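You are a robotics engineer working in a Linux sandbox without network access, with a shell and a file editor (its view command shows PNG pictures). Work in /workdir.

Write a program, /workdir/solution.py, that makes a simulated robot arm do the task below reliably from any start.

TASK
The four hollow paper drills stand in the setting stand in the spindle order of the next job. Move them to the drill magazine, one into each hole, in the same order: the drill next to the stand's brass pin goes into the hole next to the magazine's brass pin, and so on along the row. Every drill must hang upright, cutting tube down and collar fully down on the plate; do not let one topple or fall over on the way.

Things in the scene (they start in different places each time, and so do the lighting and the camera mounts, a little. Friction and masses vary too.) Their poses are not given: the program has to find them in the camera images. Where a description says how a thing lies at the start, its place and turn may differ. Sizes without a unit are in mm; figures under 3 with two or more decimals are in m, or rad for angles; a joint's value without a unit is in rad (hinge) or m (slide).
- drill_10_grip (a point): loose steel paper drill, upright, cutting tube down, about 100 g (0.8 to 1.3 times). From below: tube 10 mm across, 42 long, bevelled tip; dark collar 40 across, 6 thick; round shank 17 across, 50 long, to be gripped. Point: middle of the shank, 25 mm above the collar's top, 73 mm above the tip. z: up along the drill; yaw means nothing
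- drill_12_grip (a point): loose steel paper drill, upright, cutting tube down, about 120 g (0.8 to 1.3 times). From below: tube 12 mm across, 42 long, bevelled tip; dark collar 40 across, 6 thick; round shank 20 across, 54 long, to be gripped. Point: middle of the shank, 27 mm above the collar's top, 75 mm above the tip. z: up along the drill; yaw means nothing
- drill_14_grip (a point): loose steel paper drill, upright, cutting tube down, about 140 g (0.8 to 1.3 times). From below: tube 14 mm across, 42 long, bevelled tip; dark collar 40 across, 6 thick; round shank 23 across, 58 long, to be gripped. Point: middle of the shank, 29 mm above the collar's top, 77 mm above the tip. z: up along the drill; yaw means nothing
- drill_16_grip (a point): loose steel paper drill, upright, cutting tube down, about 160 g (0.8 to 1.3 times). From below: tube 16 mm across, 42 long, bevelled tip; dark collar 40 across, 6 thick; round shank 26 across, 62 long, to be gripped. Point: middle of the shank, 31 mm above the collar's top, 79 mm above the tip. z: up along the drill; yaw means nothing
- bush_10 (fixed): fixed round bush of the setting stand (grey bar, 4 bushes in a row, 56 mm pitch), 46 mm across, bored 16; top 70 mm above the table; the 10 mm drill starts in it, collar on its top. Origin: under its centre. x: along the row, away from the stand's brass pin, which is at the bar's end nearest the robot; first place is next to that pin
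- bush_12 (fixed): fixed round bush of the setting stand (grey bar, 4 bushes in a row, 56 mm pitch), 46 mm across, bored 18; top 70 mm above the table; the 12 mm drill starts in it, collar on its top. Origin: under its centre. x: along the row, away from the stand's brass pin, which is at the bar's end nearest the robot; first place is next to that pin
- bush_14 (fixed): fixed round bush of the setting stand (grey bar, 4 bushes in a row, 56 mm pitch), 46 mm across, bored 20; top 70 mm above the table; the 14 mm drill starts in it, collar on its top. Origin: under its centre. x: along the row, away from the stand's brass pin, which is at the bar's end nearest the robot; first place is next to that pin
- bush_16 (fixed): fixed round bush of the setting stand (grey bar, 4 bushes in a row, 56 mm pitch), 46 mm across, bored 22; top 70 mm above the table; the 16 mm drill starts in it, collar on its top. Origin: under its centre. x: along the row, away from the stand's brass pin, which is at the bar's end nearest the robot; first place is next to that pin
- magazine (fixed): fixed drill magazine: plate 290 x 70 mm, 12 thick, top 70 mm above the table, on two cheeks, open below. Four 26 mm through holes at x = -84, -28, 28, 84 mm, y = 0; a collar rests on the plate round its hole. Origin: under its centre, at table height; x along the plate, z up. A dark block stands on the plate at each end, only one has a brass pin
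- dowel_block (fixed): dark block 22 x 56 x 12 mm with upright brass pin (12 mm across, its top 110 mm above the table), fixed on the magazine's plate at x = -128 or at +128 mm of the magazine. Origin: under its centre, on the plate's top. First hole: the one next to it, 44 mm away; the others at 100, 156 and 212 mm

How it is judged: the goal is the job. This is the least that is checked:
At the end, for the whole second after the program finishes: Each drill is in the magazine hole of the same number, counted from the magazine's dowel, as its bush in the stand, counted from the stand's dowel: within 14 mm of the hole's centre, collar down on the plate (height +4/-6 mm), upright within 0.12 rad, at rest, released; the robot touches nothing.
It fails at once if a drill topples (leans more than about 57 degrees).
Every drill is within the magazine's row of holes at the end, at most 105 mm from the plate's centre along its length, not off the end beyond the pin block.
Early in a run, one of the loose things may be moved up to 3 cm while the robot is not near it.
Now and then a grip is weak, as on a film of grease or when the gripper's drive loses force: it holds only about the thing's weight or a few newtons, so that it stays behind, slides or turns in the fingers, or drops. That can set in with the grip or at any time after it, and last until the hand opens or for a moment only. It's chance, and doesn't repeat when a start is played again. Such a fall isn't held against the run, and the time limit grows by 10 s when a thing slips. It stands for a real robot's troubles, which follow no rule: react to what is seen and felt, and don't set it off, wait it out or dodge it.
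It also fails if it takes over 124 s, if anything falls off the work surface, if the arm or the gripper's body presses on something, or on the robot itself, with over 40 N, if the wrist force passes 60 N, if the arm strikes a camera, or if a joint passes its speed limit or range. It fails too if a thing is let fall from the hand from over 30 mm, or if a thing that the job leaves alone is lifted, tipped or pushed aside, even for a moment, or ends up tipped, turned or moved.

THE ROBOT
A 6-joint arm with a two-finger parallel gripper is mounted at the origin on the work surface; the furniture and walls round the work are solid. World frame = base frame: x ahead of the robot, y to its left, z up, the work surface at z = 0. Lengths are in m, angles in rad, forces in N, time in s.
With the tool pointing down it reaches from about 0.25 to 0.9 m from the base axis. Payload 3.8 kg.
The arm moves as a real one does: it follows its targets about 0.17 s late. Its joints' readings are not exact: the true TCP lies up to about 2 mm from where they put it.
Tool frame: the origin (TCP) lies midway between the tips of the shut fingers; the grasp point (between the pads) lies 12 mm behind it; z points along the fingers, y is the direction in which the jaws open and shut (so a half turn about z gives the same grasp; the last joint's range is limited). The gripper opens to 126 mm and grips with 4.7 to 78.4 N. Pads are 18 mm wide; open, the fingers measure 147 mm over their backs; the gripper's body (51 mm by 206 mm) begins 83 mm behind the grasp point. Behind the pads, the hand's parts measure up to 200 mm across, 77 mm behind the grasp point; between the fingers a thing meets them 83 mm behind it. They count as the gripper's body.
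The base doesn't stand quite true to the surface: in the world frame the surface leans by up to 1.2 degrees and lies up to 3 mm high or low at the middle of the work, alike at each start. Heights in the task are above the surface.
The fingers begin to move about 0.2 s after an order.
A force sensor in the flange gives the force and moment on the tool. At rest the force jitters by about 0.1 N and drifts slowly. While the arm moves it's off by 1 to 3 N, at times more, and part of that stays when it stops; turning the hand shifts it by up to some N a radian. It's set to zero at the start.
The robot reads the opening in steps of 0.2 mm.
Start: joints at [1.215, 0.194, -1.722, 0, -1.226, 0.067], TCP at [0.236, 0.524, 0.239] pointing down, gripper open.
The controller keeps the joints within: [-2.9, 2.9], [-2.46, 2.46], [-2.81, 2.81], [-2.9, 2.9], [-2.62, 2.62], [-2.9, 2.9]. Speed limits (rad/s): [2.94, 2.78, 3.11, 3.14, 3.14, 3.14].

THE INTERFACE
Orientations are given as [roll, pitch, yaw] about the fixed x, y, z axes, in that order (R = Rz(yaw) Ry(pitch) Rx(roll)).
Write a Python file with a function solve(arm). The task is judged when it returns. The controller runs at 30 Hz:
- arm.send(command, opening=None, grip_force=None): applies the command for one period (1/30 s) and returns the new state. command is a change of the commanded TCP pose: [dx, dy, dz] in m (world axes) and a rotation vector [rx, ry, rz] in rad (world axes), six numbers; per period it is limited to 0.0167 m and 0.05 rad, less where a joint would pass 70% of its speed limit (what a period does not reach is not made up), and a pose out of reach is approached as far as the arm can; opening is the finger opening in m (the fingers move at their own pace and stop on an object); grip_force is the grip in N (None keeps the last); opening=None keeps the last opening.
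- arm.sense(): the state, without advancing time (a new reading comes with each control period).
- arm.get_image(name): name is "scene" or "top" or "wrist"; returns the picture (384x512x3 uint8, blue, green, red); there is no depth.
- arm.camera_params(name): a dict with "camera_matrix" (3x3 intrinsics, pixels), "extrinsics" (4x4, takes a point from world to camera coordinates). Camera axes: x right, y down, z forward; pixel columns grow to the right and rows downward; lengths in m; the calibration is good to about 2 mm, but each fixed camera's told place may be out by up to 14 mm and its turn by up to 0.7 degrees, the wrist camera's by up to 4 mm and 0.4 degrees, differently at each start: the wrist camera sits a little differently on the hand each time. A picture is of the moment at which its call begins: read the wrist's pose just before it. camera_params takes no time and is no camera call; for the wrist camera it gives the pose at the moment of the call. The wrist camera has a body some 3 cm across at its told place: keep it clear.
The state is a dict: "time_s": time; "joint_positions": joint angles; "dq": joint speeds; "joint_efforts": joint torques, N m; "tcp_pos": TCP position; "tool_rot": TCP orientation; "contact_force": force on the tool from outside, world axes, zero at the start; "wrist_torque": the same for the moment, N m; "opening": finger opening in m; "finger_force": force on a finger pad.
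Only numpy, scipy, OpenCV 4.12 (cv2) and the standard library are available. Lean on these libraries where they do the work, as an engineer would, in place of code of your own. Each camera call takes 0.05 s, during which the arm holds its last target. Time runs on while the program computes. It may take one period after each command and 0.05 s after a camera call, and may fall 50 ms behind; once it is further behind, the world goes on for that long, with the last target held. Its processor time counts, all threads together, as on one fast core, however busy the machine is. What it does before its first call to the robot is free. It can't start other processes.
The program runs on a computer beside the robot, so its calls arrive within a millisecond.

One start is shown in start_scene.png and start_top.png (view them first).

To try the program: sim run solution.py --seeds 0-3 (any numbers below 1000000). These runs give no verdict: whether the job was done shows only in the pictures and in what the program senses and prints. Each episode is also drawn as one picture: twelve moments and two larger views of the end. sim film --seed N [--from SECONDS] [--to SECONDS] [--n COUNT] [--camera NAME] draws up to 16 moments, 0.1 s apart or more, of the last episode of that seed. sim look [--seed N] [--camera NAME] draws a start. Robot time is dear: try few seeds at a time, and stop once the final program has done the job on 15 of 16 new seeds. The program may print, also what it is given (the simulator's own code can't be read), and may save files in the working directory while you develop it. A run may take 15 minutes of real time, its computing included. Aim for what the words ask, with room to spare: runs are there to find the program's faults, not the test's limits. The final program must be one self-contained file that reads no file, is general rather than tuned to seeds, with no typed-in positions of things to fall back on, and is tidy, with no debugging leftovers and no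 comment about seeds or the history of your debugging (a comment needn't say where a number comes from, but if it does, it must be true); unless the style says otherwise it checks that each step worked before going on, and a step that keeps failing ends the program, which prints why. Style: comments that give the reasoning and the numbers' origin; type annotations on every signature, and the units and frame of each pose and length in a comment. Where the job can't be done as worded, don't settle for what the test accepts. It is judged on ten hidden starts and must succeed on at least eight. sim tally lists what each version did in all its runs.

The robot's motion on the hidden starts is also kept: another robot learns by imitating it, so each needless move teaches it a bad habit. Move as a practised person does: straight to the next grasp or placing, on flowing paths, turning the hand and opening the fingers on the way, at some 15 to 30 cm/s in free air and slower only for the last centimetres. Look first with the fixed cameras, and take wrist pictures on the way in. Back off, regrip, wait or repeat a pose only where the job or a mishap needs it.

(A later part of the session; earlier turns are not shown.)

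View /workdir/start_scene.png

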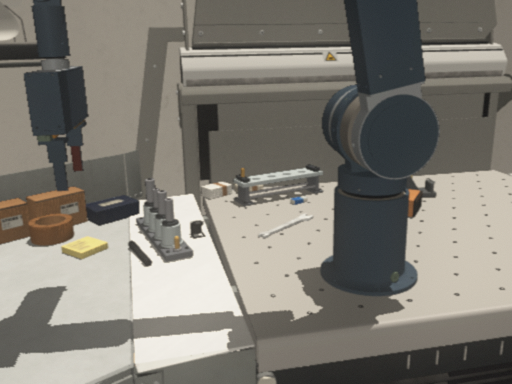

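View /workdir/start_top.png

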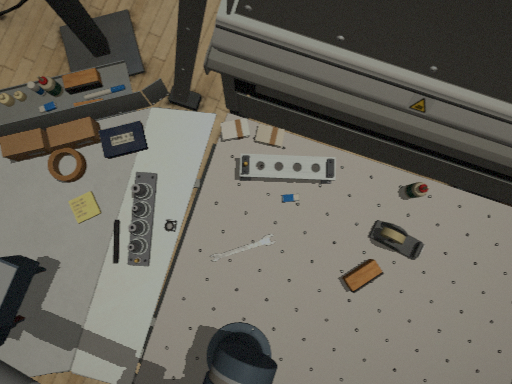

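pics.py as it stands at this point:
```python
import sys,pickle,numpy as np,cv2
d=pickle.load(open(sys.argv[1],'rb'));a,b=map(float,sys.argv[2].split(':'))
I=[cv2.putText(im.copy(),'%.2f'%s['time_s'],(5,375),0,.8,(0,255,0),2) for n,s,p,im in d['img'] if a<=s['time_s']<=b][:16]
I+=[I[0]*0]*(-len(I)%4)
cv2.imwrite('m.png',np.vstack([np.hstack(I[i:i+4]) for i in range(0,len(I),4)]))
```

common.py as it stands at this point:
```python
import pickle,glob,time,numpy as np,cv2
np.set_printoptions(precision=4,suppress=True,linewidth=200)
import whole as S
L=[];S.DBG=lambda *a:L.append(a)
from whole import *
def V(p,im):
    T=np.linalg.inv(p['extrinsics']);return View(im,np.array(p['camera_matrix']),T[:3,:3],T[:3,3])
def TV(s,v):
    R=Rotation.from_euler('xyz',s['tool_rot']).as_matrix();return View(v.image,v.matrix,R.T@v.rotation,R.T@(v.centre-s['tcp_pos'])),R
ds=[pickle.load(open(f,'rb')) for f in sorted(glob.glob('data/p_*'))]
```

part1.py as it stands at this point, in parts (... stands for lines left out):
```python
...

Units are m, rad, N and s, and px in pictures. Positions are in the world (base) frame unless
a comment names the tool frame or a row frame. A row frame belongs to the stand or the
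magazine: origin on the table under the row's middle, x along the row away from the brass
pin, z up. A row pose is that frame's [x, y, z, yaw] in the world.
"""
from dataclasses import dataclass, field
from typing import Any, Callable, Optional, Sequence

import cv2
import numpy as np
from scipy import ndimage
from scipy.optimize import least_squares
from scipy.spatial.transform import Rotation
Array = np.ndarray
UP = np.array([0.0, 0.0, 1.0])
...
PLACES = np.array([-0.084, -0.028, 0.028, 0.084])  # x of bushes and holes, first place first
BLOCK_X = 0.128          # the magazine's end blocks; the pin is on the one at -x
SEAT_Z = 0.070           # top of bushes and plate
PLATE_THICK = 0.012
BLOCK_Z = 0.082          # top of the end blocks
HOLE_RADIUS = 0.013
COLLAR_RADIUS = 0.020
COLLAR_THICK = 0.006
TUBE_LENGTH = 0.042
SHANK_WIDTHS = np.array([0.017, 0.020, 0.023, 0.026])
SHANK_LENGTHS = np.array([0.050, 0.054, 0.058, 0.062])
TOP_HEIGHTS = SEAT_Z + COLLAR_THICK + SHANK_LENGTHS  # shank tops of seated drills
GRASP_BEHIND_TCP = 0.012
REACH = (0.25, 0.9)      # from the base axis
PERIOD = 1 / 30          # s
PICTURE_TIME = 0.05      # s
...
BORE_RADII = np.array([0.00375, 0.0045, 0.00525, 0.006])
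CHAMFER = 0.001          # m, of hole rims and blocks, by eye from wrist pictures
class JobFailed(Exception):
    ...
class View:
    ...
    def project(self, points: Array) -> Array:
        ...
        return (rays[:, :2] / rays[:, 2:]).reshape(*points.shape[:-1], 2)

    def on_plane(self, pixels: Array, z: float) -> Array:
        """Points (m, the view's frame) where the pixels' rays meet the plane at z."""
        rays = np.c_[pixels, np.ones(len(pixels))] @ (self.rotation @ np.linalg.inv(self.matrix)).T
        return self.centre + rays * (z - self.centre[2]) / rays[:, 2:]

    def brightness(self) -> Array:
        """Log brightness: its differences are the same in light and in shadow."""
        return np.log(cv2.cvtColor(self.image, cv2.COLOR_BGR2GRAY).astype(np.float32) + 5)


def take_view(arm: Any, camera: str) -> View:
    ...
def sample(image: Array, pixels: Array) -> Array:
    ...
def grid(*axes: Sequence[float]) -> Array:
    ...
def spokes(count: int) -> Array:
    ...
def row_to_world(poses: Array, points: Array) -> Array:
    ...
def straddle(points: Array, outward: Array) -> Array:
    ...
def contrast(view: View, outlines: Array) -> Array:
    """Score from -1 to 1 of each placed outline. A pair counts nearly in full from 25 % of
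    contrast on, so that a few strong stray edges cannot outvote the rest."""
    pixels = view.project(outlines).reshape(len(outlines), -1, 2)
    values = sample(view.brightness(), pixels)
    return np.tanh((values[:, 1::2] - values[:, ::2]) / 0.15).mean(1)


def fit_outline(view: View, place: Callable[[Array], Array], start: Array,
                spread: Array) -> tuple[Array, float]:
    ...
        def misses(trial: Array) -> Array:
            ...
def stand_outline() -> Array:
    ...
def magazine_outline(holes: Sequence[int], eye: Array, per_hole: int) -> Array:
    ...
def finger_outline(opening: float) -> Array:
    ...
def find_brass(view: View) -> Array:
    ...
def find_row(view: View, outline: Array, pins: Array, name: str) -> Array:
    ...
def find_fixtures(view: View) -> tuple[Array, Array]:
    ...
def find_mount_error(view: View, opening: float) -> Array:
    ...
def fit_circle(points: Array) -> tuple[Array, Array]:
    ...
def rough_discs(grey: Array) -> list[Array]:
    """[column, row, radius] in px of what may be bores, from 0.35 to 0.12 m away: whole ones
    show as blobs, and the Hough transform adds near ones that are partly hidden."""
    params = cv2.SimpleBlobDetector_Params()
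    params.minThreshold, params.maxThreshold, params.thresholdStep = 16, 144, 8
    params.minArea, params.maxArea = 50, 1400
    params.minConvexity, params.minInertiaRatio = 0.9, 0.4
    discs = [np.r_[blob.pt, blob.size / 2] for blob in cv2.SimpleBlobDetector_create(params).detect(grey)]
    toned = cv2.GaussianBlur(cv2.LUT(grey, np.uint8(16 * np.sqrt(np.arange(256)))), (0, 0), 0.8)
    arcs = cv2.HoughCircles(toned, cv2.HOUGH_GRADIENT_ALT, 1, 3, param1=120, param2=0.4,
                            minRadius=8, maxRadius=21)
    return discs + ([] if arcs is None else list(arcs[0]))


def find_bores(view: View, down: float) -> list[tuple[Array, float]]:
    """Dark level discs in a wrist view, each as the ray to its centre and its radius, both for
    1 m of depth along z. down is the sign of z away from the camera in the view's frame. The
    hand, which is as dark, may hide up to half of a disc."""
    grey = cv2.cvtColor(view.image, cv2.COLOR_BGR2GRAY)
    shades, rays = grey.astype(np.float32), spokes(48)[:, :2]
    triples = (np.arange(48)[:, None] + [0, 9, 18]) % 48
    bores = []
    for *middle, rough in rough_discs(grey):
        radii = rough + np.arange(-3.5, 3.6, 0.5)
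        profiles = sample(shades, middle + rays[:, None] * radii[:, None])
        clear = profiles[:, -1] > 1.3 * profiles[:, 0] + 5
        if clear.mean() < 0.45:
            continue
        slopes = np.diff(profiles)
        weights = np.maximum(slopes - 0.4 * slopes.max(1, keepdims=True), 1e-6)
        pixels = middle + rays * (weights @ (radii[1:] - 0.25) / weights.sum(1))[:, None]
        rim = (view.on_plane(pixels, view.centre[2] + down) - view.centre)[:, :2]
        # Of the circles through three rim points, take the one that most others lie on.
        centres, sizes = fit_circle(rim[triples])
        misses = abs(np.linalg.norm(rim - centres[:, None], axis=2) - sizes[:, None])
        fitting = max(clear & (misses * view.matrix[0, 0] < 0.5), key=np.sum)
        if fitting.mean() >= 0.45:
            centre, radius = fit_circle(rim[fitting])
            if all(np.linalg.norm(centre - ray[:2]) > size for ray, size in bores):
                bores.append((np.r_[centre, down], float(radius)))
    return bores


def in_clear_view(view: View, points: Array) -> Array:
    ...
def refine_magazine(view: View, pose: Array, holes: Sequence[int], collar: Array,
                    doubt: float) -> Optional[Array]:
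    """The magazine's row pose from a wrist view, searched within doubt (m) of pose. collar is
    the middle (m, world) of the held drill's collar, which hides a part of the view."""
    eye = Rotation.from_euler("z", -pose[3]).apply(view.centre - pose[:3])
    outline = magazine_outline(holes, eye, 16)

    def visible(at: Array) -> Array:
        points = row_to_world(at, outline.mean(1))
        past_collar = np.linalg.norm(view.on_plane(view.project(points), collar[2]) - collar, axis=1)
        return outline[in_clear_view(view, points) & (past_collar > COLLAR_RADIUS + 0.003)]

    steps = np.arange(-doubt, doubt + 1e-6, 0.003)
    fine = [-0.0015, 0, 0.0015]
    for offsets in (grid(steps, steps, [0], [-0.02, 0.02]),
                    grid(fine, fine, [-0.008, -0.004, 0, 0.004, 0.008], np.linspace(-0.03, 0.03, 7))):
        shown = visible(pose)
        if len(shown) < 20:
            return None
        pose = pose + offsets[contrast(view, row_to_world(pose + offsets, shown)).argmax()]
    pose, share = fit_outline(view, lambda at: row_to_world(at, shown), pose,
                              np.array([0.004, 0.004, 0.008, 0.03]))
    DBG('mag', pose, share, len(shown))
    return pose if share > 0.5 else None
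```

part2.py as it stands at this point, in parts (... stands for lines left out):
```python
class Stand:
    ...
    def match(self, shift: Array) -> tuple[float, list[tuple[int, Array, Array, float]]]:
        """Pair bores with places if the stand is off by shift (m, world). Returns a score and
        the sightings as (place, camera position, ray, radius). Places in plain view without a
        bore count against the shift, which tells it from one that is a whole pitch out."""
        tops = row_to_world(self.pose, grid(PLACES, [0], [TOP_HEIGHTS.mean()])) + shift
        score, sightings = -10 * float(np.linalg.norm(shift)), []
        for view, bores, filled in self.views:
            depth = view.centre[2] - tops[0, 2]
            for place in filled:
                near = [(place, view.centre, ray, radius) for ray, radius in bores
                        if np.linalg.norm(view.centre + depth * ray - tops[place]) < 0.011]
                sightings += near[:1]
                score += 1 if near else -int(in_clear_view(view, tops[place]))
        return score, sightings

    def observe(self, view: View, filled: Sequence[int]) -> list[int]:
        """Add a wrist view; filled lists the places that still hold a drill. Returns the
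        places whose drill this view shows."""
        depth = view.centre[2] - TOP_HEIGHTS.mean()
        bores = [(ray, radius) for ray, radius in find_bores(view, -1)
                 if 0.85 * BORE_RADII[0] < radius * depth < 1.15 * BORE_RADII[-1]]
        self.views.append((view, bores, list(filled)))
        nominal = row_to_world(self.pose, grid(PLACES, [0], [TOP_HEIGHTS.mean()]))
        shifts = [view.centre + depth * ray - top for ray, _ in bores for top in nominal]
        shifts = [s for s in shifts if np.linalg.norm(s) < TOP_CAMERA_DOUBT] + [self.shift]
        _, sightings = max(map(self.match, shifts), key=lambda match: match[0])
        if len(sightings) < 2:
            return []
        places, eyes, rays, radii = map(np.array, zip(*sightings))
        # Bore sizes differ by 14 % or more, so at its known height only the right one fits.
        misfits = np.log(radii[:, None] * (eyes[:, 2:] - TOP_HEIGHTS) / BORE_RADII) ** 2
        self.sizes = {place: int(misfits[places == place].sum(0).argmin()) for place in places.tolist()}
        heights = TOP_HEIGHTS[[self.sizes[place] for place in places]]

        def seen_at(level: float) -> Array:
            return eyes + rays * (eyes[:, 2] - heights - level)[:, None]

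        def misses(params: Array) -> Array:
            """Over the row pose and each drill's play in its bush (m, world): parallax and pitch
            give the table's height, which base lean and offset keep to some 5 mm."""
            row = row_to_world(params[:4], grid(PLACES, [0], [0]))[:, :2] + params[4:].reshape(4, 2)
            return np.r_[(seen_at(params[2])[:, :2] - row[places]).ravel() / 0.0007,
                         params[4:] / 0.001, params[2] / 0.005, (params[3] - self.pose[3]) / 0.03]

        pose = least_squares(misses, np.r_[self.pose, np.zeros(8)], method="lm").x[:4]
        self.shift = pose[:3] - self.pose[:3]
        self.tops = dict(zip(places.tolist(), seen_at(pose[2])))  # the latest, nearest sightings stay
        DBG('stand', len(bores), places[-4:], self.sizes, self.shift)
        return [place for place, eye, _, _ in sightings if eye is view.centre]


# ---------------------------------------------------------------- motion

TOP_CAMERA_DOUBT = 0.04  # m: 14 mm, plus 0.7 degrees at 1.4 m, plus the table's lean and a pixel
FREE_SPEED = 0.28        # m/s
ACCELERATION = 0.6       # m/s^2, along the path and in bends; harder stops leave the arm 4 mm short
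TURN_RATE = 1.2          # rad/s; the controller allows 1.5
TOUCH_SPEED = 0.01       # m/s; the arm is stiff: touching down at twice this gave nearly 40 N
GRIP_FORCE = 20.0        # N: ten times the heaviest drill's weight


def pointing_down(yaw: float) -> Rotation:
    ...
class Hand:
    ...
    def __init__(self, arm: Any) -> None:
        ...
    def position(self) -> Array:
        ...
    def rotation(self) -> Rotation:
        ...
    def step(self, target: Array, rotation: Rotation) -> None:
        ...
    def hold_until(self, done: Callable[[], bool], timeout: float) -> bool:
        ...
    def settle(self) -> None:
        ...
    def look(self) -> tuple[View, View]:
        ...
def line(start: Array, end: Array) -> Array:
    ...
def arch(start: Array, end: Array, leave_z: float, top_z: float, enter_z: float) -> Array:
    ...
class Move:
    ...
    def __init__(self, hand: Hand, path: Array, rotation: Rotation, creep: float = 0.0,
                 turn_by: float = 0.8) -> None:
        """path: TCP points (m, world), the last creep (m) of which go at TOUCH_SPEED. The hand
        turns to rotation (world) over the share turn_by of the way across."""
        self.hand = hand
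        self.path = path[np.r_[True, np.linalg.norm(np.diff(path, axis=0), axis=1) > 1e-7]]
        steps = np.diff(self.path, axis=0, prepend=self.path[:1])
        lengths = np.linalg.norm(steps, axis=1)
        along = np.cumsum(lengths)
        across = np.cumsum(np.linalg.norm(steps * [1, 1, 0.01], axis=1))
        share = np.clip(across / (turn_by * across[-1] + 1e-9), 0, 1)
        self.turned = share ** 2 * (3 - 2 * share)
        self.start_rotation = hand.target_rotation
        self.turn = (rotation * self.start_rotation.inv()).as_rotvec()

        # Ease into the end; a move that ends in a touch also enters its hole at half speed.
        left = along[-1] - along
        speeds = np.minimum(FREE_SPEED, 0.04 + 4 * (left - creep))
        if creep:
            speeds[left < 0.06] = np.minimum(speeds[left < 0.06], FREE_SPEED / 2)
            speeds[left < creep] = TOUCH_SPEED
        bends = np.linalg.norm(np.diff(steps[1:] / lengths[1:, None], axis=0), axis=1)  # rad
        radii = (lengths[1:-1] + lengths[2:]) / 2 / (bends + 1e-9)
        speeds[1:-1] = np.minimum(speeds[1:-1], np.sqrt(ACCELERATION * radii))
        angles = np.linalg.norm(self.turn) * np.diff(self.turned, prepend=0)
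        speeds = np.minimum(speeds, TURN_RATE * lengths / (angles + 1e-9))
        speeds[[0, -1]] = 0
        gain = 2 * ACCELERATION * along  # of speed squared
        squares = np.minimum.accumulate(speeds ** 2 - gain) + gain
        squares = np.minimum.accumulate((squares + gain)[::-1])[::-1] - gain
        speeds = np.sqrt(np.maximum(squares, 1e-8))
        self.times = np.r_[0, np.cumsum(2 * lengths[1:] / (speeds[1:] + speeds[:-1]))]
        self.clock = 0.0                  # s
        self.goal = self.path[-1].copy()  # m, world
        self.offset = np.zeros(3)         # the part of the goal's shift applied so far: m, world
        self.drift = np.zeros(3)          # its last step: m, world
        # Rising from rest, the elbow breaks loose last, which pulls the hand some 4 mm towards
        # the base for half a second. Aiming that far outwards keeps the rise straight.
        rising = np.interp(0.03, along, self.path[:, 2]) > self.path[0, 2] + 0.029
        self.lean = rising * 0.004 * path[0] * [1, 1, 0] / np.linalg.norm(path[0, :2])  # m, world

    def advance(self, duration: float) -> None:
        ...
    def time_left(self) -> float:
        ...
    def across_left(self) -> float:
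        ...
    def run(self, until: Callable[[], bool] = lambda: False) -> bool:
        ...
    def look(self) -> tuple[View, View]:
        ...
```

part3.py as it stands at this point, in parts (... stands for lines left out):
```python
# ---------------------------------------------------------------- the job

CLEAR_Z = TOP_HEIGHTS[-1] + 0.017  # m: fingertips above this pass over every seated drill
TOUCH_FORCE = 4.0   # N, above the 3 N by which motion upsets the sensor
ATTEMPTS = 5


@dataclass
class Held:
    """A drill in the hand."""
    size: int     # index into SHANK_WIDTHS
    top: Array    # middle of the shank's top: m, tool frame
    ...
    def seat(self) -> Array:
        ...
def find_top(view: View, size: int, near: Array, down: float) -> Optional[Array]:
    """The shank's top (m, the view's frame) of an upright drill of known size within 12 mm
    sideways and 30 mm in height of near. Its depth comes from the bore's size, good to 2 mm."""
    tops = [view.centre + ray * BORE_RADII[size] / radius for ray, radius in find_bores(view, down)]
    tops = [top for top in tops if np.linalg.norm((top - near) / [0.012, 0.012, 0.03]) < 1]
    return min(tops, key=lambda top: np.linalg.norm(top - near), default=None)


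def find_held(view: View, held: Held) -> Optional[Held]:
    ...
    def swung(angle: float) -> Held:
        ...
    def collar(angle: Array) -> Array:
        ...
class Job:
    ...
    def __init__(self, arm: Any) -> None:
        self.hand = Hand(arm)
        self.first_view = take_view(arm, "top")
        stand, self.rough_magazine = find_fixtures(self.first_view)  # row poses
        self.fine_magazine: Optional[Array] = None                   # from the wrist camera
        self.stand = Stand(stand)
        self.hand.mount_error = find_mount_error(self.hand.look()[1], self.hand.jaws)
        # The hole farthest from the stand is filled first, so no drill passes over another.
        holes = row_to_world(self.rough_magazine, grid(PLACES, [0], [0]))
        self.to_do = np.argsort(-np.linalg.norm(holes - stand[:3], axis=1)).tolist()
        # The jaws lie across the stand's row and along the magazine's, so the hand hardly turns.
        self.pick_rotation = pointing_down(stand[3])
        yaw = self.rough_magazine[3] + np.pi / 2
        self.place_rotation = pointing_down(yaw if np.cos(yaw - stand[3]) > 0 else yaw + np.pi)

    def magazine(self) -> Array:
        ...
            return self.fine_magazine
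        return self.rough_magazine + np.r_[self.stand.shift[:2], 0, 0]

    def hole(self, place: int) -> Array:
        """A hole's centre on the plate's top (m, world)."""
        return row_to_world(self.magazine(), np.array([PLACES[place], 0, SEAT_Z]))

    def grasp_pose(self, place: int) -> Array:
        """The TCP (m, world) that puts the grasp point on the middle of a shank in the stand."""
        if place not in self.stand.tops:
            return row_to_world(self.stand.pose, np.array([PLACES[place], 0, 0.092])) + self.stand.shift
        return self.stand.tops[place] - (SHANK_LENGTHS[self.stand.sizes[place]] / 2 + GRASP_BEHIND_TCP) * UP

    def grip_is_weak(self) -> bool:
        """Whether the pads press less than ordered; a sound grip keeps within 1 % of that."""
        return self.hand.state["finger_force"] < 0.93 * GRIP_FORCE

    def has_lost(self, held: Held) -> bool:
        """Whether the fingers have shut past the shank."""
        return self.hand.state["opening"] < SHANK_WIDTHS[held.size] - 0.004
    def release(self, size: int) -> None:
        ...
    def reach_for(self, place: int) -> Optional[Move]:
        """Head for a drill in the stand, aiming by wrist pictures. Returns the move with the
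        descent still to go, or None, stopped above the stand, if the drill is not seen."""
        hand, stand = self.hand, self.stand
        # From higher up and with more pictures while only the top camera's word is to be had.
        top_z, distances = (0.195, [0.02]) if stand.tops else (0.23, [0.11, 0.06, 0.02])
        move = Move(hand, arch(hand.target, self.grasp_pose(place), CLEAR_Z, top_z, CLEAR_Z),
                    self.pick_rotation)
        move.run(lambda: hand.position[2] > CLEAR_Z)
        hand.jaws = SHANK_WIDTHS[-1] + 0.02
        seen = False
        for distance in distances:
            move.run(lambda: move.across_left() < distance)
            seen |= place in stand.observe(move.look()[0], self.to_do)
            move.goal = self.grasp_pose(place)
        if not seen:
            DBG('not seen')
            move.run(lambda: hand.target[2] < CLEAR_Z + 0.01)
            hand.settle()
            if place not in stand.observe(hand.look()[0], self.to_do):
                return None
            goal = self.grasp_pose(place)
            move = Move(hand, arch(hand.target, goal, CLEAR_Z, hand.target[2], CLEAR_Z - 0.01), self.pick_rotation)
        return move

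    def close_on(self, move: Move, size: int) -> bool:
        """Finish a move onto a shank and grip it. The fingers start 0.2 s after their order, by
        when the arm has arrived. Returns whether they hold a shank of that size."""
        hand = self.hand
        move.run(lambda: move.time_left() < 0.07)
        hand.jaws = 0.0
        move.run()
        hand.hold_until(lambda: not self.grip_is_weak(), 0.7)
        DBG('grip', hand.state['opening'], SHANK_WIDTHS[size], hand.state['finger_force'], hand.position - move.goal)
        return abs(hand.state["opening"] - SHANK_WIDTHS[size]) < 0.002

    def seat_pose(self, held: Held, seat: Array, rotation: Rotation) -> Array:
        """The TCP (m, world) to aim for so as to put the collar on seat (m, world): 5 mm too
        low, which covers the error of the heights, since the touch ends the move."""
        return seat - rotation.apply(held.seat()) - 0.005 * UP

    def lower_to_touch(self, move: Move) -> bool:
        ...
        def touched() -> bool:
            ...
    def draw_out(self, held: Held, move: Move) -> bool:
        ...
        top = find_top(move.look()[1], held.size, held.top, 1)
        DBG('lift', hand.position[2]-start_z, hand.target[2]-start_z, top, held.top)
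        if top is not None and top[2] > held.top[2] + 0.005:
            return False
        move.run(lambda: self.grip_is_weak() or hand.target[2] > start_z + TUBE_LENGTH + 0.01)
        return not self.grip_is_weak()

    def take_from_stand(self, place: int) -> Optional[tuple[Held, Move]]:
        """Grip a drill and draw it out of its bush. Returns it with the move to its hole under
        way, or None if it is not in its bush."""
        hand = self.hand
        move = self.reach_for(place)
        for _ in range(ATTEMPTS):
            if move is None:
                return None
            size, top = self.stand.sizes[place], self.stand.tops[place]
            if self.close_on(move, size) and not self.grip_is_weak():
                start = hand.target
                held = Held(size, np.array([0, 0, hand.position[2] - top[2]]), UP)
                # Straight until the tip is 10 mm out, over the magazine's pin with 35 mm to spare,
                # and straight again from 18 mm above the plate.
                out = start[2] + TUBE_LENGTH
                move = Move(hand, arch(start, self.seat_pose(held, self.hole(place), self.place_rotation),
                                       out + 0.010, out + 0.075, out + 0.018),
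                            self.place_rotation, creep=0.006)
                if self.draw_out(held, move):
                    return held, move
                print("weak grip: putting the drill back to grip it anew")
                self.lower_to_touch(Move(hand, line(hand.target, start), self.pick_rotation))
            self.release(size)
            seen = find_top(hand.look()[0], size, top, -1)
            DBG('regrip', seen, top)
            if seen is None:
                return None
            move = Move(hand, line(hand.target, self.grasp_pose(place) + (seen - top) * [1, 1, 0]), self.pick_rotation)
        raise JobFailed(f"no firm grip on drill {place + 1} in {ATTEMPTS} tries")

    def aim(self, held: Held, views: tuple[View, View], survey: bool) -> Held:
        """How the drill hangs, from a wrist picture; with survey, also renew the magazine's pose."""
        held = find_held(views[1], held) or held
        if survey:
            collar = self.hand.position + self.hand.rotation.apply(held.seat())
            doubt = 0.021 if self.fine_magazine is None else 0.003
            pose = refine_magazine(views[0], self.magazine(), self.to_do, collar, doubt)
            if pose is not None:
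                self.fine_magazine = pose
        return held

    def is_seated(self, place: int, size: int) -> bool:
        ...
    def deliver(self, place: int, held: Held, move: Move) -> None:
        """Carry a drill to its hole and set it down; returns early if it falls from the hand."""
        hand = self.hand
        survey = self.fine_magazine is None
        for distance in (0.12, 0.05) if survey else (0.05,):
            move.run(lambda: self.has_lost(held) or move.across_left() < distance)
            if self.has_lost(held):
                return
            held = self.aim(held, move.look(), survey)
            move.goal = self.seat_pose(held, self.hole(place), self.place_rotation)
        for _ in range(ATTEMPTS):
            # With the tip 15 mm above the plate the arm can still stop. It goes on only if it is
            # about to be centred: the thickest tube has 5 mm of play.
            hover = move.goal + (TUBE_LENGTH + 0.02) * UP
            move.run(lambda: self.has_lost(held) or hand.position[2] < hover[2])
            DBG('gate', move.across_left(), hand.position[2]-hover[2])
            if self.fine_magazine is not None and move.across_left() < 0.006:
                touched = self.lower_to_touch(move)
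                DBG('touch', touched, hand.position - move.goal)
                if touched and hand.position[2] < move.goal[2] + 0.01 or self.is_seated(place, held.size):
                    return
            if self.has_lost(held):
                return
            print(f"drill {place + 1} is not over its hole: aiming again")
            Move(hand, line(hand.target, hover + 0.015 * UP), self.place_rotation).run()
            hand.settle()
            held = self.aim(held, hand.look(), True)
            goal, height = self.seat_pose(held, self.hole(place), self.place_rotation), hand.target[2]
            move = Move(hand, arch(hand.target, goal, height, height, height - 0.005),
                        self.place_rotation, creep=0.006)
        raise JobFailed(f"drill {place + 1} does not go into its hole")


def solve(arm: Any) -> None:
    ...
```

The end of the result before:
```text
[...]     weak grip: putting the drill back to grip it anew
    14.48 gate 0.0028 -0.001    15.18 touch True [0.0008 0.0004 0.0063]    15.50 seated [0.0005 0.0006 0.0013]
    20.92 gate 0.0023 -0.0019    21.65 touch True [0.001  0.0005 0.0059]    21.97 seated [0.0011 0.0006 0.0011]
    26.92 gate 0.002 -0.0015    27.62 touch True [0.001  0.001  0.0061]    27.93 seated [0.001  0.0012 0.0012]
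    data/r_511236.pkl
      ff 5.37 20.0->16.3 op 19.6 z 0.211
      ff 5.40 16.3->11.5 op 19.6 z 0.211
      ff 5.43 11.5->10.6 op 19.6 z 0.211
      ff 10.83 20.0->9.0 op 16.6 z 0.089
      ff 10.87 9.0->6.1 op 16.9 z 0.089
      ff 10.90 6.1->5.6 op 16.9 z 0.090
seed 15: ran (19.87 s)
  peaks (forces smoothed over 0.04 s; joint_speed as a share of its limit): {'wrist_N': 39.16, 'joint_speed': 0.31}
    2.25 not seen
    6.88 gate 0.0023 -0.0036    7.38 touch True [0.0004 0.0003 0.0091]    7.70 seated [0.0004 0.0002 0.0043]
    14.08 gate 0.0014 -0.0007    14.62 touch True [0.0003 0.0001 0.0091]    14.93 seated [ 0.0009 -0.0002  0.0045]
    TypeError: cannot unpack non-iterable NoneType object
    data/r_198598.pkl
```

```bash
cd /workdir; sed -n '/seed 11: ran/,/pkl/p;/seed 15: ran/,/pkl/p' out.txt; grep -A12 "seed 14: ran" out.txt | grep held; python3 pics.py data/r_975530.pkl 1:5; mv m.png m2.png; python3 pics.py data/r_198598.pkl 0:30
```

View /workdir/m.png

View /workdir/m2.png

```text
seed 11: ran (4.75 s, 0.05 s of it while the program computed)
  peaks (forces smoothed over 0.04 s; joint_speed as a share of its limit): {'wrist_N': 8.63, 'joint_speed': 0.31}
  printed:
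    0.05 stand 0.9540121 0.37950903 [0.6654 0.4015 0.     3.7748]
    0.10 magazine 0.9927623 0.42782775 [0.6702 0.4566 0.     0.0499]
    0.15 mount [ 0.0025 -0.0016 -0.0022] 0.8929
    1.90 stand 3 [0 1] {0: 0, 1: 0} [-0.0276  0.0135 -0.0105]
    2.02 stand 0 [0 1] {0: 0, 1: 0} [-0.0276  0.0135 -0.0105]
    2.23 stand 2 [0 0 1] {0: 1, 1: 1} [ 0.0176 -0.0027  0.0099]
    3.17 grip 0.0226 0.02 19.9918 [0.002  0.0023 0.0032]
    3.45 regrip None [0.4194 0.2536 0.1399]
    Traceback (most recent call last):
      File "/workdir/dev.py", line 850, in solve
        try: _solve(_A)
             ~~~~~~^^^^
      File "/workdir/dev.py", line 822, in solve
        held, move = job.take_from_stand(place)
        ^^^^^^^^^^
    TypeError: cannot unpack non-iterable NoneType object
    
    data/r_975530.pkl
seed 15: ran (19.87 s)
  peaks (forces smoothed over 0.04 s; joint_speed as a share of its limit): {'wrist_N': 39.16, 'joint_speed': 0.31}
  printed:
    0.05 stand 0.83284277 0.3218049 [ 0.4341 -0.2142  0.      4.4631]
    0.05 magazine 0.9383049 0.35833982 [ 0.4654 -0.1142  0.      1.3415]
    0.10 mount [-0.0008  0.0035  0.0021] 0.8929
    2.25 not seen
    2.63 stand 2 [1 0 1] {1: 3, 0: 0} [ 0.0021 -0.0101  0.003 ]
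    3.83 grip 0.0164 0.017 20.0005 [0.0008 0.0008 0.0016]
    4.28 lift 0.0116 0.0515 [ 0.001  -0.0001 -0.0372] [ 0.      0.     -0.0354]
    6.23 held [ 0.001  -0.0001 -0.0373] [ 0.      0.     -0.0354] [-0.0055] 1.0
    6.23 mag [ 0.4517 -0.1709 -0.0027  1.3292] 0.5682 88
    6.48 held [ 0.001  -0.0001 -0.0373] [ 0.001  -0.0001 -0.0373] [-0.0059] 1.0
    6.48 mag [ 0.453  -0.1702 -0.0005  1.3295] 0.4872 78
    6.88 gate 0.0023 -0.0036
    7.38 touch True [0.0004 0.0003 0.0091]
    7.70 seated [0.0004 0.0002 0.0043]
    10.48 stand 5 [1 1 2 3] {1: 3, 0: 0, 2: 1, 3: 0} [ 0.0023 -0.0089  0.0037]
    11.32 grip 0.0255 0.026 20.0003 [0.0006 0.0009 0.0018]
    11.77 lift 0.0108 0.0513 [ 0.0006 -0.0001 -0.0408] [ 0.      0.     -0.0412]
    13.72 held [ 0.0007 -0.0001 -0.0408] [ 0.      0.     -0.0412] [-0.0111] 1.0
    14.08 gate 0.0014 -0.0007
    14.62 touch True [0.0003 0.0001 0.0091]
    14.93 seated [ 0.0009 -0.0002  0.0045]
    17.45 stand 2 [2 3 2 3] {1: 3, 0: 0, 2: 1, 3: 0} [ 0.0025 -0.0088  0.0035]
    18.28 grip 0.0226 0.02 20.0067 [0.0003 0.0012 0.0017]
    18.57 regrip None [0.5583 0.232  0.1335]
    Traceback (most recent call last):
      File "/workdir/dev.py", line 850, in solve
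        try: _solve(_A)
             ~~~~~~^^^^
      File "/workdir/dev.py", line 822, in solve
        held, move = job.take_from_stand(place)
        ^^^^^^^^^^
    TypeError: cannot unpack non-iterable NoneType object
    
    data/r_198598.pkl
    5.65 held [ 0.0001 -0.0002 -0.0319] [ 0.      0.     -0.0369] [-0.001] 1.0
```

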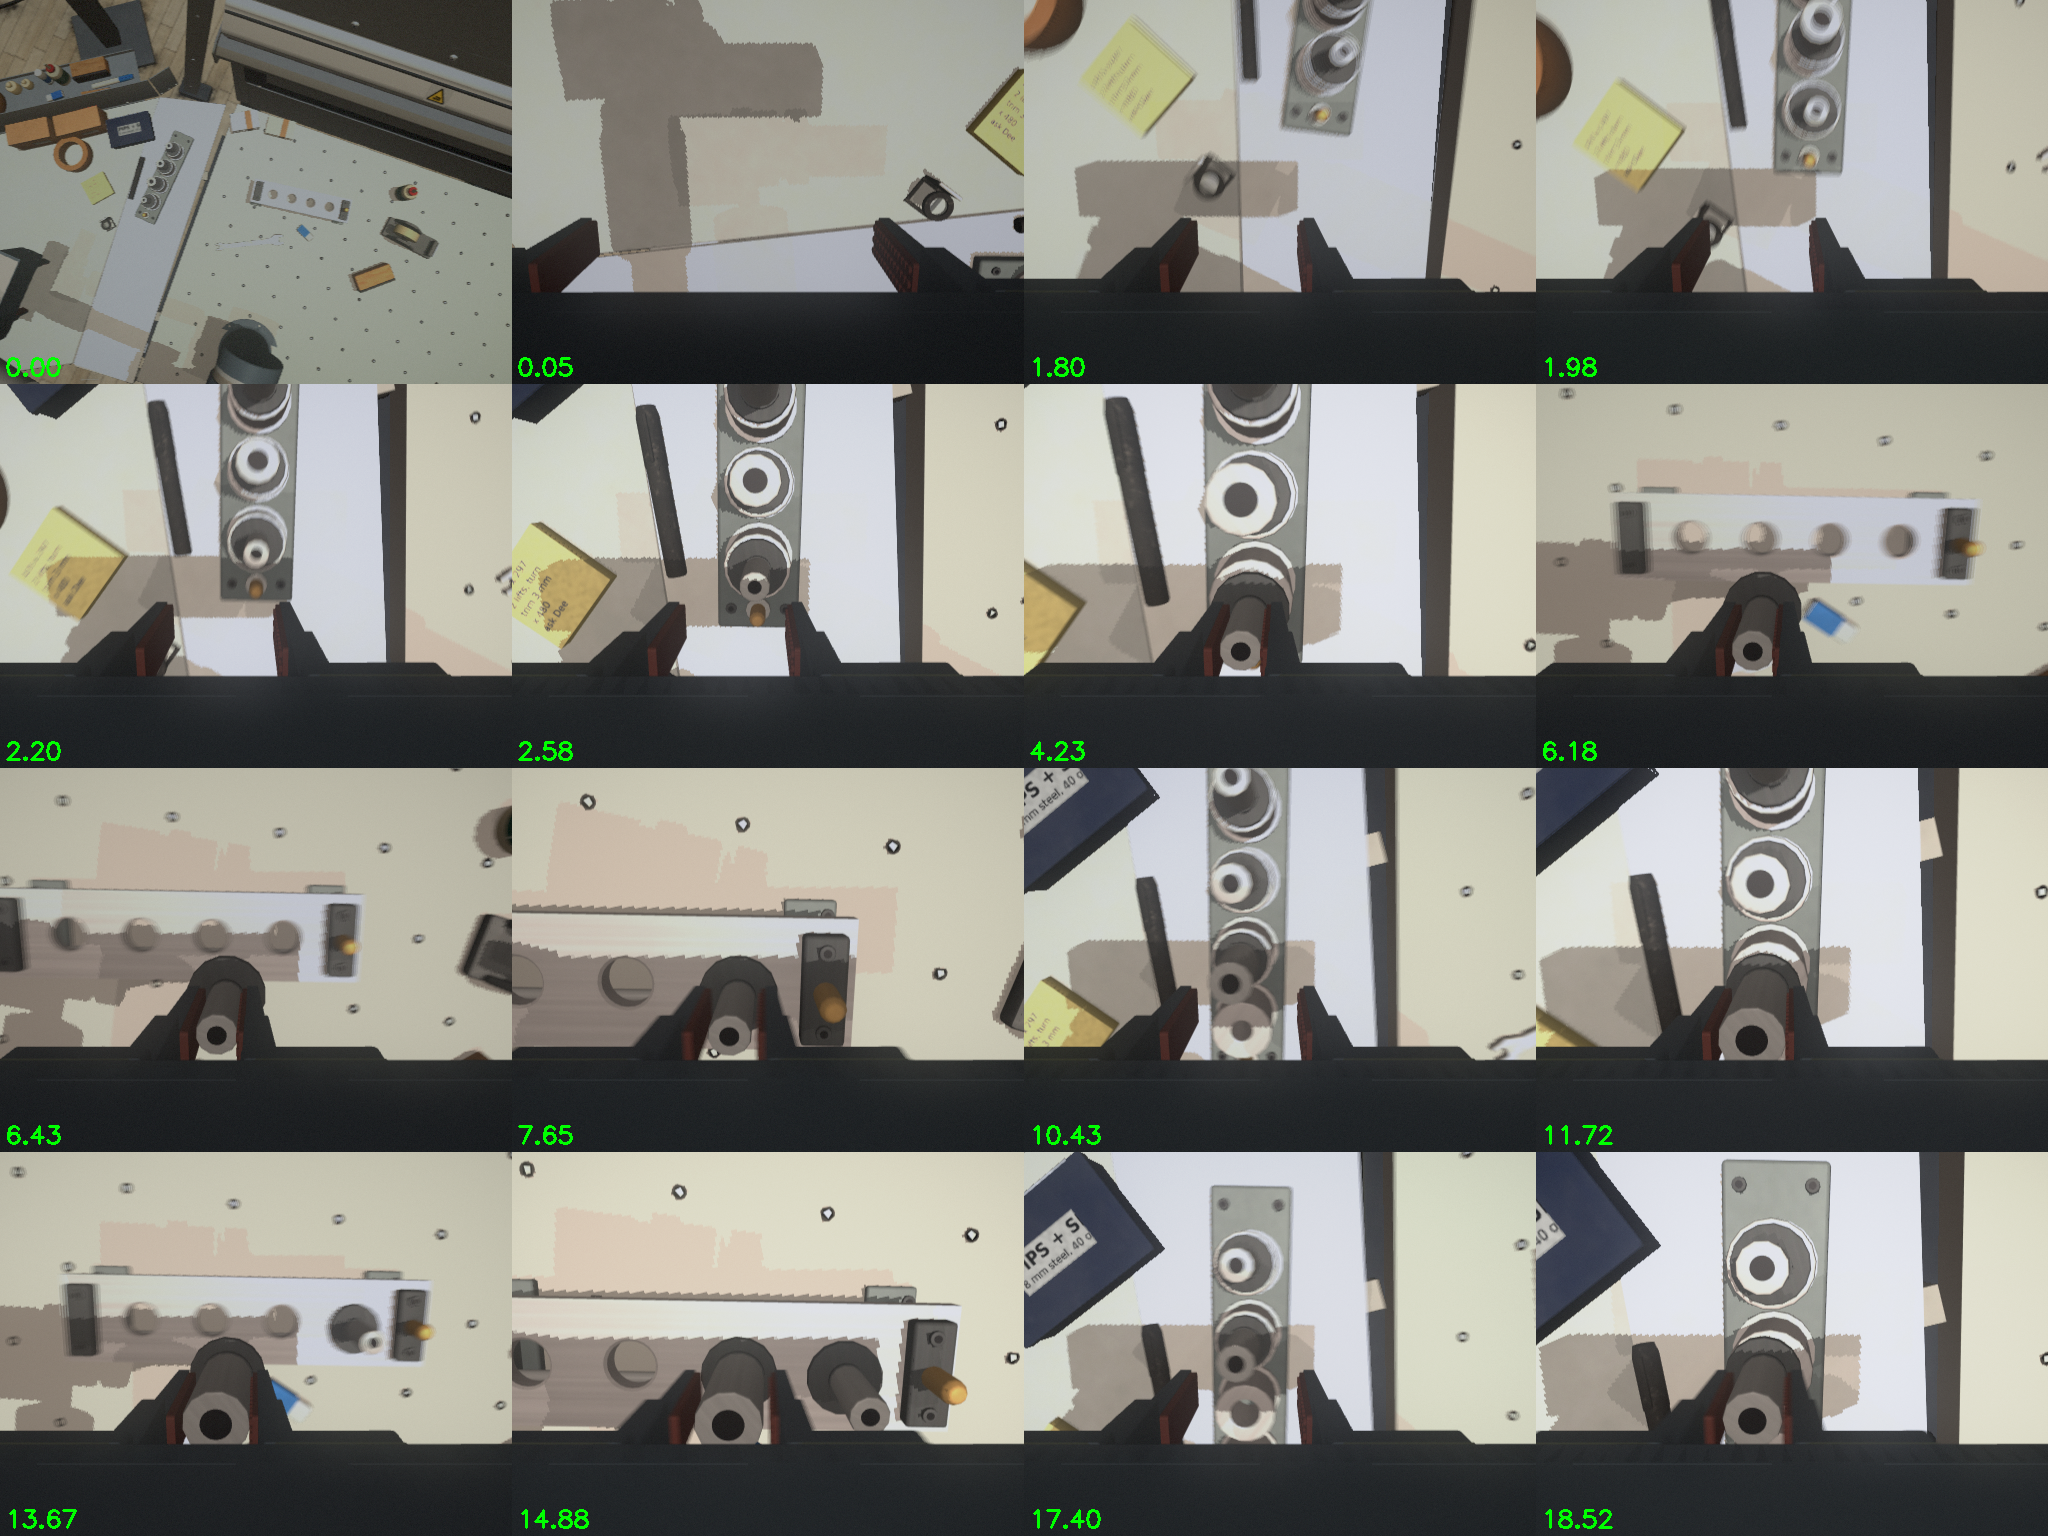

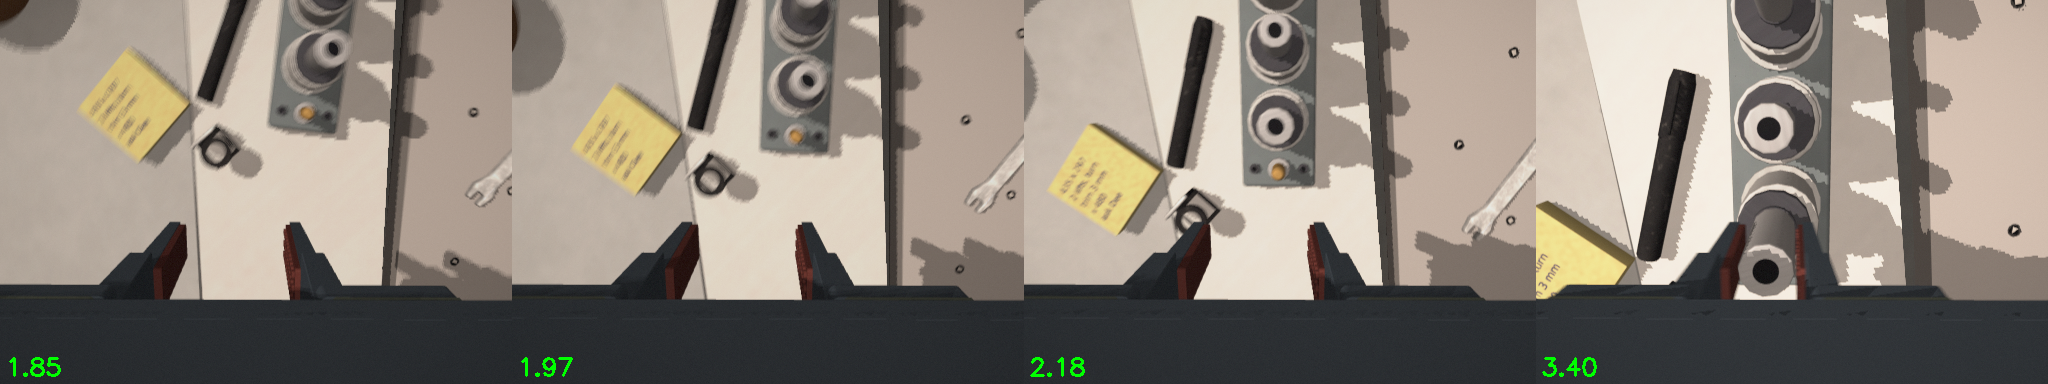

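```bash
cd /workdir; python3 - <<'E'
s=open('part1.py').read()
s=s.replace("from typing import","from functools import cached_property\nfrom typing import")
s=s.replace("    def brightness(self)","    @cached_property\n    def brightness(self)").replace("view.brightness()","view.brightness")
s=s.replace("def find_bores(view: View, down: float)","def find_bores(view: View, down: float, slack: float)")
s=s.replace('''may hide up to half of a disc."""''','''may hide up to half of a disc; the rest must be round to slack (px)."""''')
s=s.replace("view.matrix[0, 0] < 0.5)","view.matrix[0, 0] < slack)")
s=s.replace("16, 144, 8","16, 176, 8").replace("return pose if share > 0.5","return pose if share > 0.4")
open('part1.py','w').write(s)
s=open('part2.py').read()
s=s.replace("find_bores(view, -1)","find_bores(view, -1, 1.0)")
s=s.replace('''Places in plain view without a
        bore count against the shift, which tells it from one that is a whole pitch out."""''','''Places in plain view without a
        bore count against the shift, and the bar's outline for it: that tells it from a shift
        that is a whole pitch out, even if a screw's head passes for a bore."""''')
s=s.replace('''        for view, bores, filled in self.views:
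''','''        outline = row_to_world(self.pose, STAND_OUTLINE) + shift
        for view, bores, filled in self.views:
            shown = outline[in_clear_view(view, outline).all(1)]
            if len(shown):
                score += 0.3 * len(shown) * contrast(view, shown[None])[0]
''')
s=s.replace("_, sightings = max(map(self.match, shifts), key=lambda match: match[0])","DBG('hyp',[(round(self.match(s)[0],1),(s[:2]*1e3).round().tolist()) for s in shifts]) if HYP else 0\n        _, sightings = max(map(self.match, shifts), key=lambda match: match[0])")
s="\nSTAND_OUTLINE = stand_outline()\nHYP=0\n"+s
open('part2.py','w').write(s)
s=open('part3.py').read()
s=s.replace("find_bores(view, down)","find_bores(view, down, 0.5)")
open('part3.py','w').write(s)
E
cat part1.py part2.py part3.py > whole.py
cat > t4.py <<'E'
from common import *
import sys
for f in sorted(glob.glob('data/r_*')):
    d=pickle.load(open(f,'rb'))
    st,mg=find_fixtures(V(*d['img'][0][2:]));stand=Stand(st)
    e=find_mount_error(TV(d['img'][1][1],V(*d['img'][1][2:]))[0],.126)
    todo=np.argsort(-np.linalg.norm(row_to_world(mg, grid(PLACES, [0], [0])) - st[:3], axis=1)).tolist()
    lv=[];sz=[];first=[];T=[];mm=[]
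    for g in d['dbg']:
        n,s,p,im=min(d['img'],key=lambda x:abs(x[1]['time_s']+.05-g[0]));v=V(p,im);v.centre=v.centre+TV(s,v)[1]@e
        if g[1]=='not seen' or g[1]=='stand' and todo and g[0]>1:
            t=time.time();r=stand.observe(v,todo);T.append(time.time()-t);lv.append(stand.shift[2] if todo[0] in r else np.nan)
            if len(todo)==4: first.append(v);top=stand.tops.get(todo[0]);p0=todo[0];sh=stand.shift
        if g[1]=='grip': sz.append(stand.sizes[todo[0]]-int(abs(SHANK_WIDTHS-g[2]).argmin()))
        if g[1]=='touch': todo=todo[1:]
        if g[1]=='mag': m=g[2];mm.append(m)
        if g[1]=='seated' and len(todo)==3:
            q=refine_magazine(v,m,todo,s['tcp_pos']-[0,0,.015],.003)
            if q is not None: print('   static-moving',((q-np.array(mm))*1e3).round(1).tolist())
    bad=0
    for a in spokes(12):
        s2=Stand(st+np.r_[sh[:2]+.03*a[:2],0,0])
        for v in first: s2.observe(v,range(4))
        bad+= p0 not in s2.tops or np.linalg.norm(s2.tops[p0]-top)>.005
    print(f,p0,(np.array(lv)*1e3).round(1),sz,'bad',bad,round(max(T),3))
E
OMP_NUM_THREADS=1 python3 t4.py
```

```text
   static-moving [[1.1, -0.6, 0.3, -5.4], [-0.0, -0.3, -0.6, -1.3]]
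data/r_065589.pkl 3 [0.1 1.1 0.7 0.7 0.7 0.7] [0, 0, 0, 0] bad 0 0.037
   static-moving [[3.3, 1.1, 2.2, 14.7], [2.0, 0.4, 0.0, 14.3]]
data/r_198598.pkl 0 [0.5 3.7 3.8 2.8] [0, 0, 0] bad 0 0.032
   static-moving [[0.7, -1.0, -0.6, -2.4], [-0.1, -0.7, -1.2, -7.7]]
data/r_205029.pkl 3 [0.5 2.8 2.4 nan nan 2.3 2.4 nan nan 2.4] [0, 0, 0, 0] bad 0 0.032
data/r_374258.pkl 0 [ nan  0.8  0.8  1.   0.4 -0.1] [0, 0, 0, 0] bad 0 0.034
   static-moving [[0.8, -3.3, 3.4, -7.6], [-0.0, -2.6, 2.3, -9.9]]
data/r_511236.pkl 3 [-0.7 -1.3 -2.  -1.8 -1.7 -1.7] [0, 0, 0, 0, 0] bad 0 0.037
   static-moving [[1.8, -0.9, 0.2, -5.5], [0.8, -0.8, -0.4, -5.2]]
data/r_532119.pkl 0 [0.8 1.6 2.  1.8 1.5] [0, 0, 0, 0, 0] bad 0 0.029
   static-moving [[1.4, -0.3, -0.1, -7.3], [0.4, -0.4, -0.2, -7.7]]
data/r_674610.pkl 3 [0.6 1.  0.9 0.9 1.1 1.1] [0, 0, 0, 0] bad 0 0.034
   static-moving [[2.2, -0.5, -0.1, 9.1], [0.8, -0.3, -0.5, 8.3]]
data/r_708669.pkl 0 [-0.1  0.1  nan  nan -0.2  nan  nan -1.  -1.3] [0, 0, 0, 0] bad 0 0.042
data/r_728223.pkl 0 [0.9 3.4 4.4 4.5 4.  3.2] [0, 0, 0, 0, 0] bad 0 0.03
   static-moving [[1.3, -1.2, 0.1, -7.9], [0.1, -0.7, -0.7, -11.8]]
data/r_908316.pkl 3 [-0.1 -0.1 -0.7 -0.8 -0.8 -0.8] [0, 0, 0, 0] bad 0 0.032
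   static-moving [[0.6, 1.5, 0.0, -4.5], [-0.4, 1.1, -0.2, -7.0]]
data/r_924028.pkl 0 [1.1 3.6 5.3 6.  5.7 5.3] [0, 0, 0, 0] bad 0 0.031
data/r_975530.pkl 0 [nan 2.8 8.8] [-1] bad 0 0.032
```

```bash
cd /workdir; cat > t5.py <<'E'
from common import *
d=pickle.load(open('data/s_148350.pkl','rb'));a=V(*d['top']);b=V(*d['scene'])
def tri(p,q): r=least_squares(lambda X:np.r_[a.project(X)-p,b.project(X)-q],[.6,0,.2]);return r.x,abs(r.fun).max()
print('sign',tri((442,106),(322.5,58)));print('beam corner',tri((221,52),(170,92)))
e=a.on_plane(np.array([[238,109],[511,207]]),0);n=np.cross(e[1]-e[0],UP);n/=np.linalg.norm(n);n*=np.sign(n[0]);print(e,n,e@n)
print(tri((442,106),(322.5,58))[0]@n,tri((221,52),(170,92))[0]@n)
D=[]
for s in range(120):
    st,mg=find_fixtures(V(d['top'][0],cv2.imread(f'tops/t{s}.png')));D.append([(row_to_world(q,grid(PLACES,[0],[0]))@n).max() for q in(mg,st)]+list(L[-1][1:3]))
D=np.array(D);print(np.sort(D,0)[-4:],np.sort(D[:,2]-D[:,3])[:4],D[:,2].min())
E
python3 t5.py
```

```text
sign (array([ 0.6685, -0.4479,  0.4029]), np.float64(3.684315778031362))
beam corner (array([0.8229, 0.0475, 0.3203]), np.float64(4.323258945593267))
[[ 0.7591  0.024   0.    ]
 [ 0.4497 -0.8192  0.    ]] [ 0.9388 -0.3444 -0.    ] [0.7044 0.7044]
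0.7819250197865389 0.7561836419444666
[[0.6281 0.596  0.995  0.4985]
 [0.6315 0.5985 0.9954 0.506 ]
 [0.637  0.6002 0.9956 0.5299]
 [0.6452 0.6076 0.9976 0.5647]] [0.2036 0.2756 0.3279 0.3473] 0.7033300995826721
```

```bash
cd /workdir; python3 - <<'E'
s=open('part2.py').read()
s=s.replace('''                 turn_by: float = 0.8) -> None:
        """path: TCP points (m, world), the last creep (m) of which go at TOUCH_SPEED. The hand
        turns to rotation (world) over the share turn_by of the way across."""''','''                 survey: bool = False) -> None:
        """path: TCP points (m, world), the last creep (m) of which go at TOUCH_SPEED. The hand
        turns to rotation (world) over the first 80 % of the way across. With survey, the last
        12 cm across are taken at SURVEY_SPEED."""''').replace("turn_by * across","0.8 * across")
s=s.replace('''        bends = ''','''        if survey:
            speeds = np.where(across[-1] - across < 0.12, np.minimum(speeds, SURVEY_SPEED), speeds)
        bends = ''')
s=s.replace("ACCELERATION = 0.6","SURVEY_SPEED = 0.17      # m/s; at FREE_SPEED a dim scene smears by half a bore's width\nACCELERATION = 0.6")
open('part2.py','w').write(s)

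s=open('part3.py').read()
s=s.replace("ATTEMPTS = 5\n","""CREEP = 0.0075      # m: from 2.5 mm above the height expected for the collar to 5 mm below it
# Fingertips above a seated drill's collar (m): the grasp point is within 3 mm of any shank's middle.
TIP_GAP = SHANK_LENGTHS.mean() / 2 - GRASP_BEHIND_TCP
ATTEMPTS = 5
""").replace("creep=0.006","CREEP")
a=s.index("    def grasp_pose");b=s.index("    def grip_is_weak")
s=s[:a]+'''    def grasp_pose(self, place: int) -> Array:
        """The TCP (m, world) for gripping a drill in the stand."""
        if place in self.stand.tops:
            return self.stand.tops[place] + (TIP_GAP - SHANK_LENGTHS[self.stand.sizes[place]]) * UP
        nominal = np.array([PLACES[place], 0, SEAT_Z + COLLAR_THICK + TIP_GAP])
        return row_to_world(self.stand.pose, nominal) + self.stand.shift

'''+s[b:]
s=s.replace("""(0.195, [0.02]) if stand.tops else (0.23, [0.11, 0.06, 0.02])""","(0.195, [0.015]) if stand.tops else (0.23, [0.075, 0.04, 0.012])")
s=s.replace("""                    self.pick_rotation)
        move.run(lambda: hand.position[2] > CLEAR_Z)""","""                    self.pick_rotation, survey=not stand.tops)
        move.run(lambda: hand.position[2] > CLEAR_Z)""")
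a=s.index("    def close_on");b=s.index("    def seat_pose")
s=s[:a]+'''    def close_on(self, move: Move) -> Optional[int]:
        """Finish a move onto a shank and grip it. The fingers start 0.2 s after their order, by
        when the arm has arrived. Returns the drill's size, or None if no shank is felt."""
        hand = self.hand
        move.run(lambda: move.time_left() < 0.07)
        hand.jaws = 0.0
        move.run()
        hand.hold_until(lambda: not self.grip_is_weak(), 0.7)
        DBG('grip', hand.state['opening'], hand.state['finger_force'], hand.position - move.goal)
        misfits = abs(SHANK_WIDTHS - hand.state["opening"])
        return int(misfits.argmin()) if misfits.min() < 0.0015 else None

'''+s[b:]
a=s.index("    def take_from_stand");b=s.index("    def aim(")
s=s[:a]+'''    def take_standing(self, place: int, move: Move) -> Optional[tuple[Held, Move]]:
        """Finish a move onto an upright drill, grip it and draw it out. Returns it with the move
        to its hole under way, or None if it is no longer there."""
        hand, start = self.hand, move.goal.copy()
        for _ in range(ATTEMPTS):
            size = self.close_on(move)
            rotation = hand.target_rotation
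            if size is None:
                return None
            self.sizes[place] = size
            top = start + (SHANK_LENGTHS[size] - TIP_GAP) * UP
            held = Held(size, (hand.position - top) * UP, UP)
            # Straight until the tip is 10 mm out, over the magazine's pin with 35 mm to spare,
            # and straight again from 18 mm above the plate.
            out = start[2] + TUBE_LENGTH
            path = arch(hand.target, self.seat_pose(held, place, self.place_rotation),
                        out + 0.010, out + 0.075, out + 0.018)
            move = Move(hand, path, self.place_rotation, CREEP, self.fine_magazine is None)
            if self.draw_out(held, move):
                return held, move
            print(f"weak grip on drill {place + 1}: setting it back to grip it anew")
            if hand.target[2] > start[2] + 0.001:
                self.lower_to_touch(Move(hand, line(hand.target, start), rotation, 0.002))
            self.release(size)
            seen = find_top(hand.look()[0], size, top, -1)
            DBG('regrip', seen, top)
            if seen is None:
                return None
            start[:2] = seen[:2]
            move = Move(hand, line(hand.target, start), rotation)
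        raise JobFailed(f"no firm grip on drill {place + 1} in {ATTEMPTS} tries")

'''+s[b:]
s=s.replace("def seat_pose(self, held: Held, seat: Array,","def seat_pose(self, held: Held, place: int,").replace("put the collar on seat (m, world)","put the collar on its hole").replace("return seat - rotation","return self.hole(place) - rotation").replace("self.seat_pose(held, self.hole(place),","self.seat_pose(held, place,")
s=s.replace("(0.12, 0.05) if survey else (0.05,)","(0.09, 0.02) if survey else (0.05,)")
s=s.replace("""        self.stand = Stand(stand)
""","""        self.stand = Stand(stand)
        self.sizes: dict[int, int] = {}                              # by place, as the fingers felt them
""")
s=s.replace("""        self.first_view = take_view(arm, "top")
        stand, self.rough_magazine = find_fixtures(self.first_view)  # row poses""","""        stand, self.rough_magazine = find_fixtures(take_view(arm, "top"))  # row poses""")
s=s[:s.index("def solve")]
open('part3.py','w').write(s)
E
cat > droptest.py <<'E'
def solve(arm):
    job=Job(arm);h=job.hand
    for place,fr in zip(list(job.to_do),(.22,.5,.75)):
        held,move=job.take_standing(place,job.reach_for(place))
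        D=move.across_left()
        move.run(lambda:move.across_left()<fr*D+.05);h.jaws=SHANK_WIDTHS[held.size]+.002
        move.run(lambda:h.state['finger_force']<1);DBG('drop',h.position)
        for _ in range(3): move.advance(PERIOD)
        h.jaws=.046
        Move(h,line(h.target,np.r_[h.target[:2],.3]),h.target_rotation).run();h.settle();h.look();h.hold_until(lambda:False,1);h.look()
        job.to_do.remove(place)
E
cat part1.py part2.py part3.py droptest.py dbg.py > drop_probe.py; sim run drop_probe.py --seeds 20-21 | grep -vE " (stand|lift|mount|magazine) "
```

```text
seed 20: ran (23.42 s, 0.05 s of it while the program computed)
  peaks (forces smoothed over 0.04 s; joint_speed as a share of its limit): {'wrist_N': 2.77, 'joint_speed': 0.28}
  printed:
    3.43 grip 0.0196 20.1251 [0.0006 0.0012 0.0018]
    5.85 drop [ 0.4994 -0.1321  0.2156]
    11.53 grip 0.0164 20.0004 [0.0003 0.0014 0.0017]
    13.35 drop [0.5021 0.0362 0.2152]
    18.53 grip 0.0226 20.0 [0.0009 0.0008 0.0018]
    19.85 drop [0.4618 0.194  0.2153]
    data/r_941124.pkl
      ff 4.65 20.0->13.3 op 19.6 z 0.214
      ff 4.68 13.3->9.9 op 19.6 z 0.215
      ff 4.72 9.9->9.2 op 19.6 z 0.215
seed 21: ran (22.97 s)
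  peaks (forces smoothed over 0.04 s; joint_speed as a share of its limit): {'wrist_N': 3.22, 'joint_speed': 0.26}
  printed:
    3.78 grip 0.0196 20.1299 [0.0006 0.0011 0.0017]
    6.03 drop [ 0.4724 -0.1584  0.2131]
    11.52 grip 0.0164 19.9993 [0.0005 0.0011 0.0016]
    13.17 drop [ 0.5103 -0.0097  0.2129]
    18.15 grip 0.0226 20.0002 [0.0007 0.0011 0.0018]
    19.40 drop [0.5138 0.115  0.2124]
    data/r_909045.pkl
seed 20 drawn, picture: /workdir/pics/film_18_20.png
seed 21 drawn, picture: /workdir/pics/film_18_21.png
2 run
```

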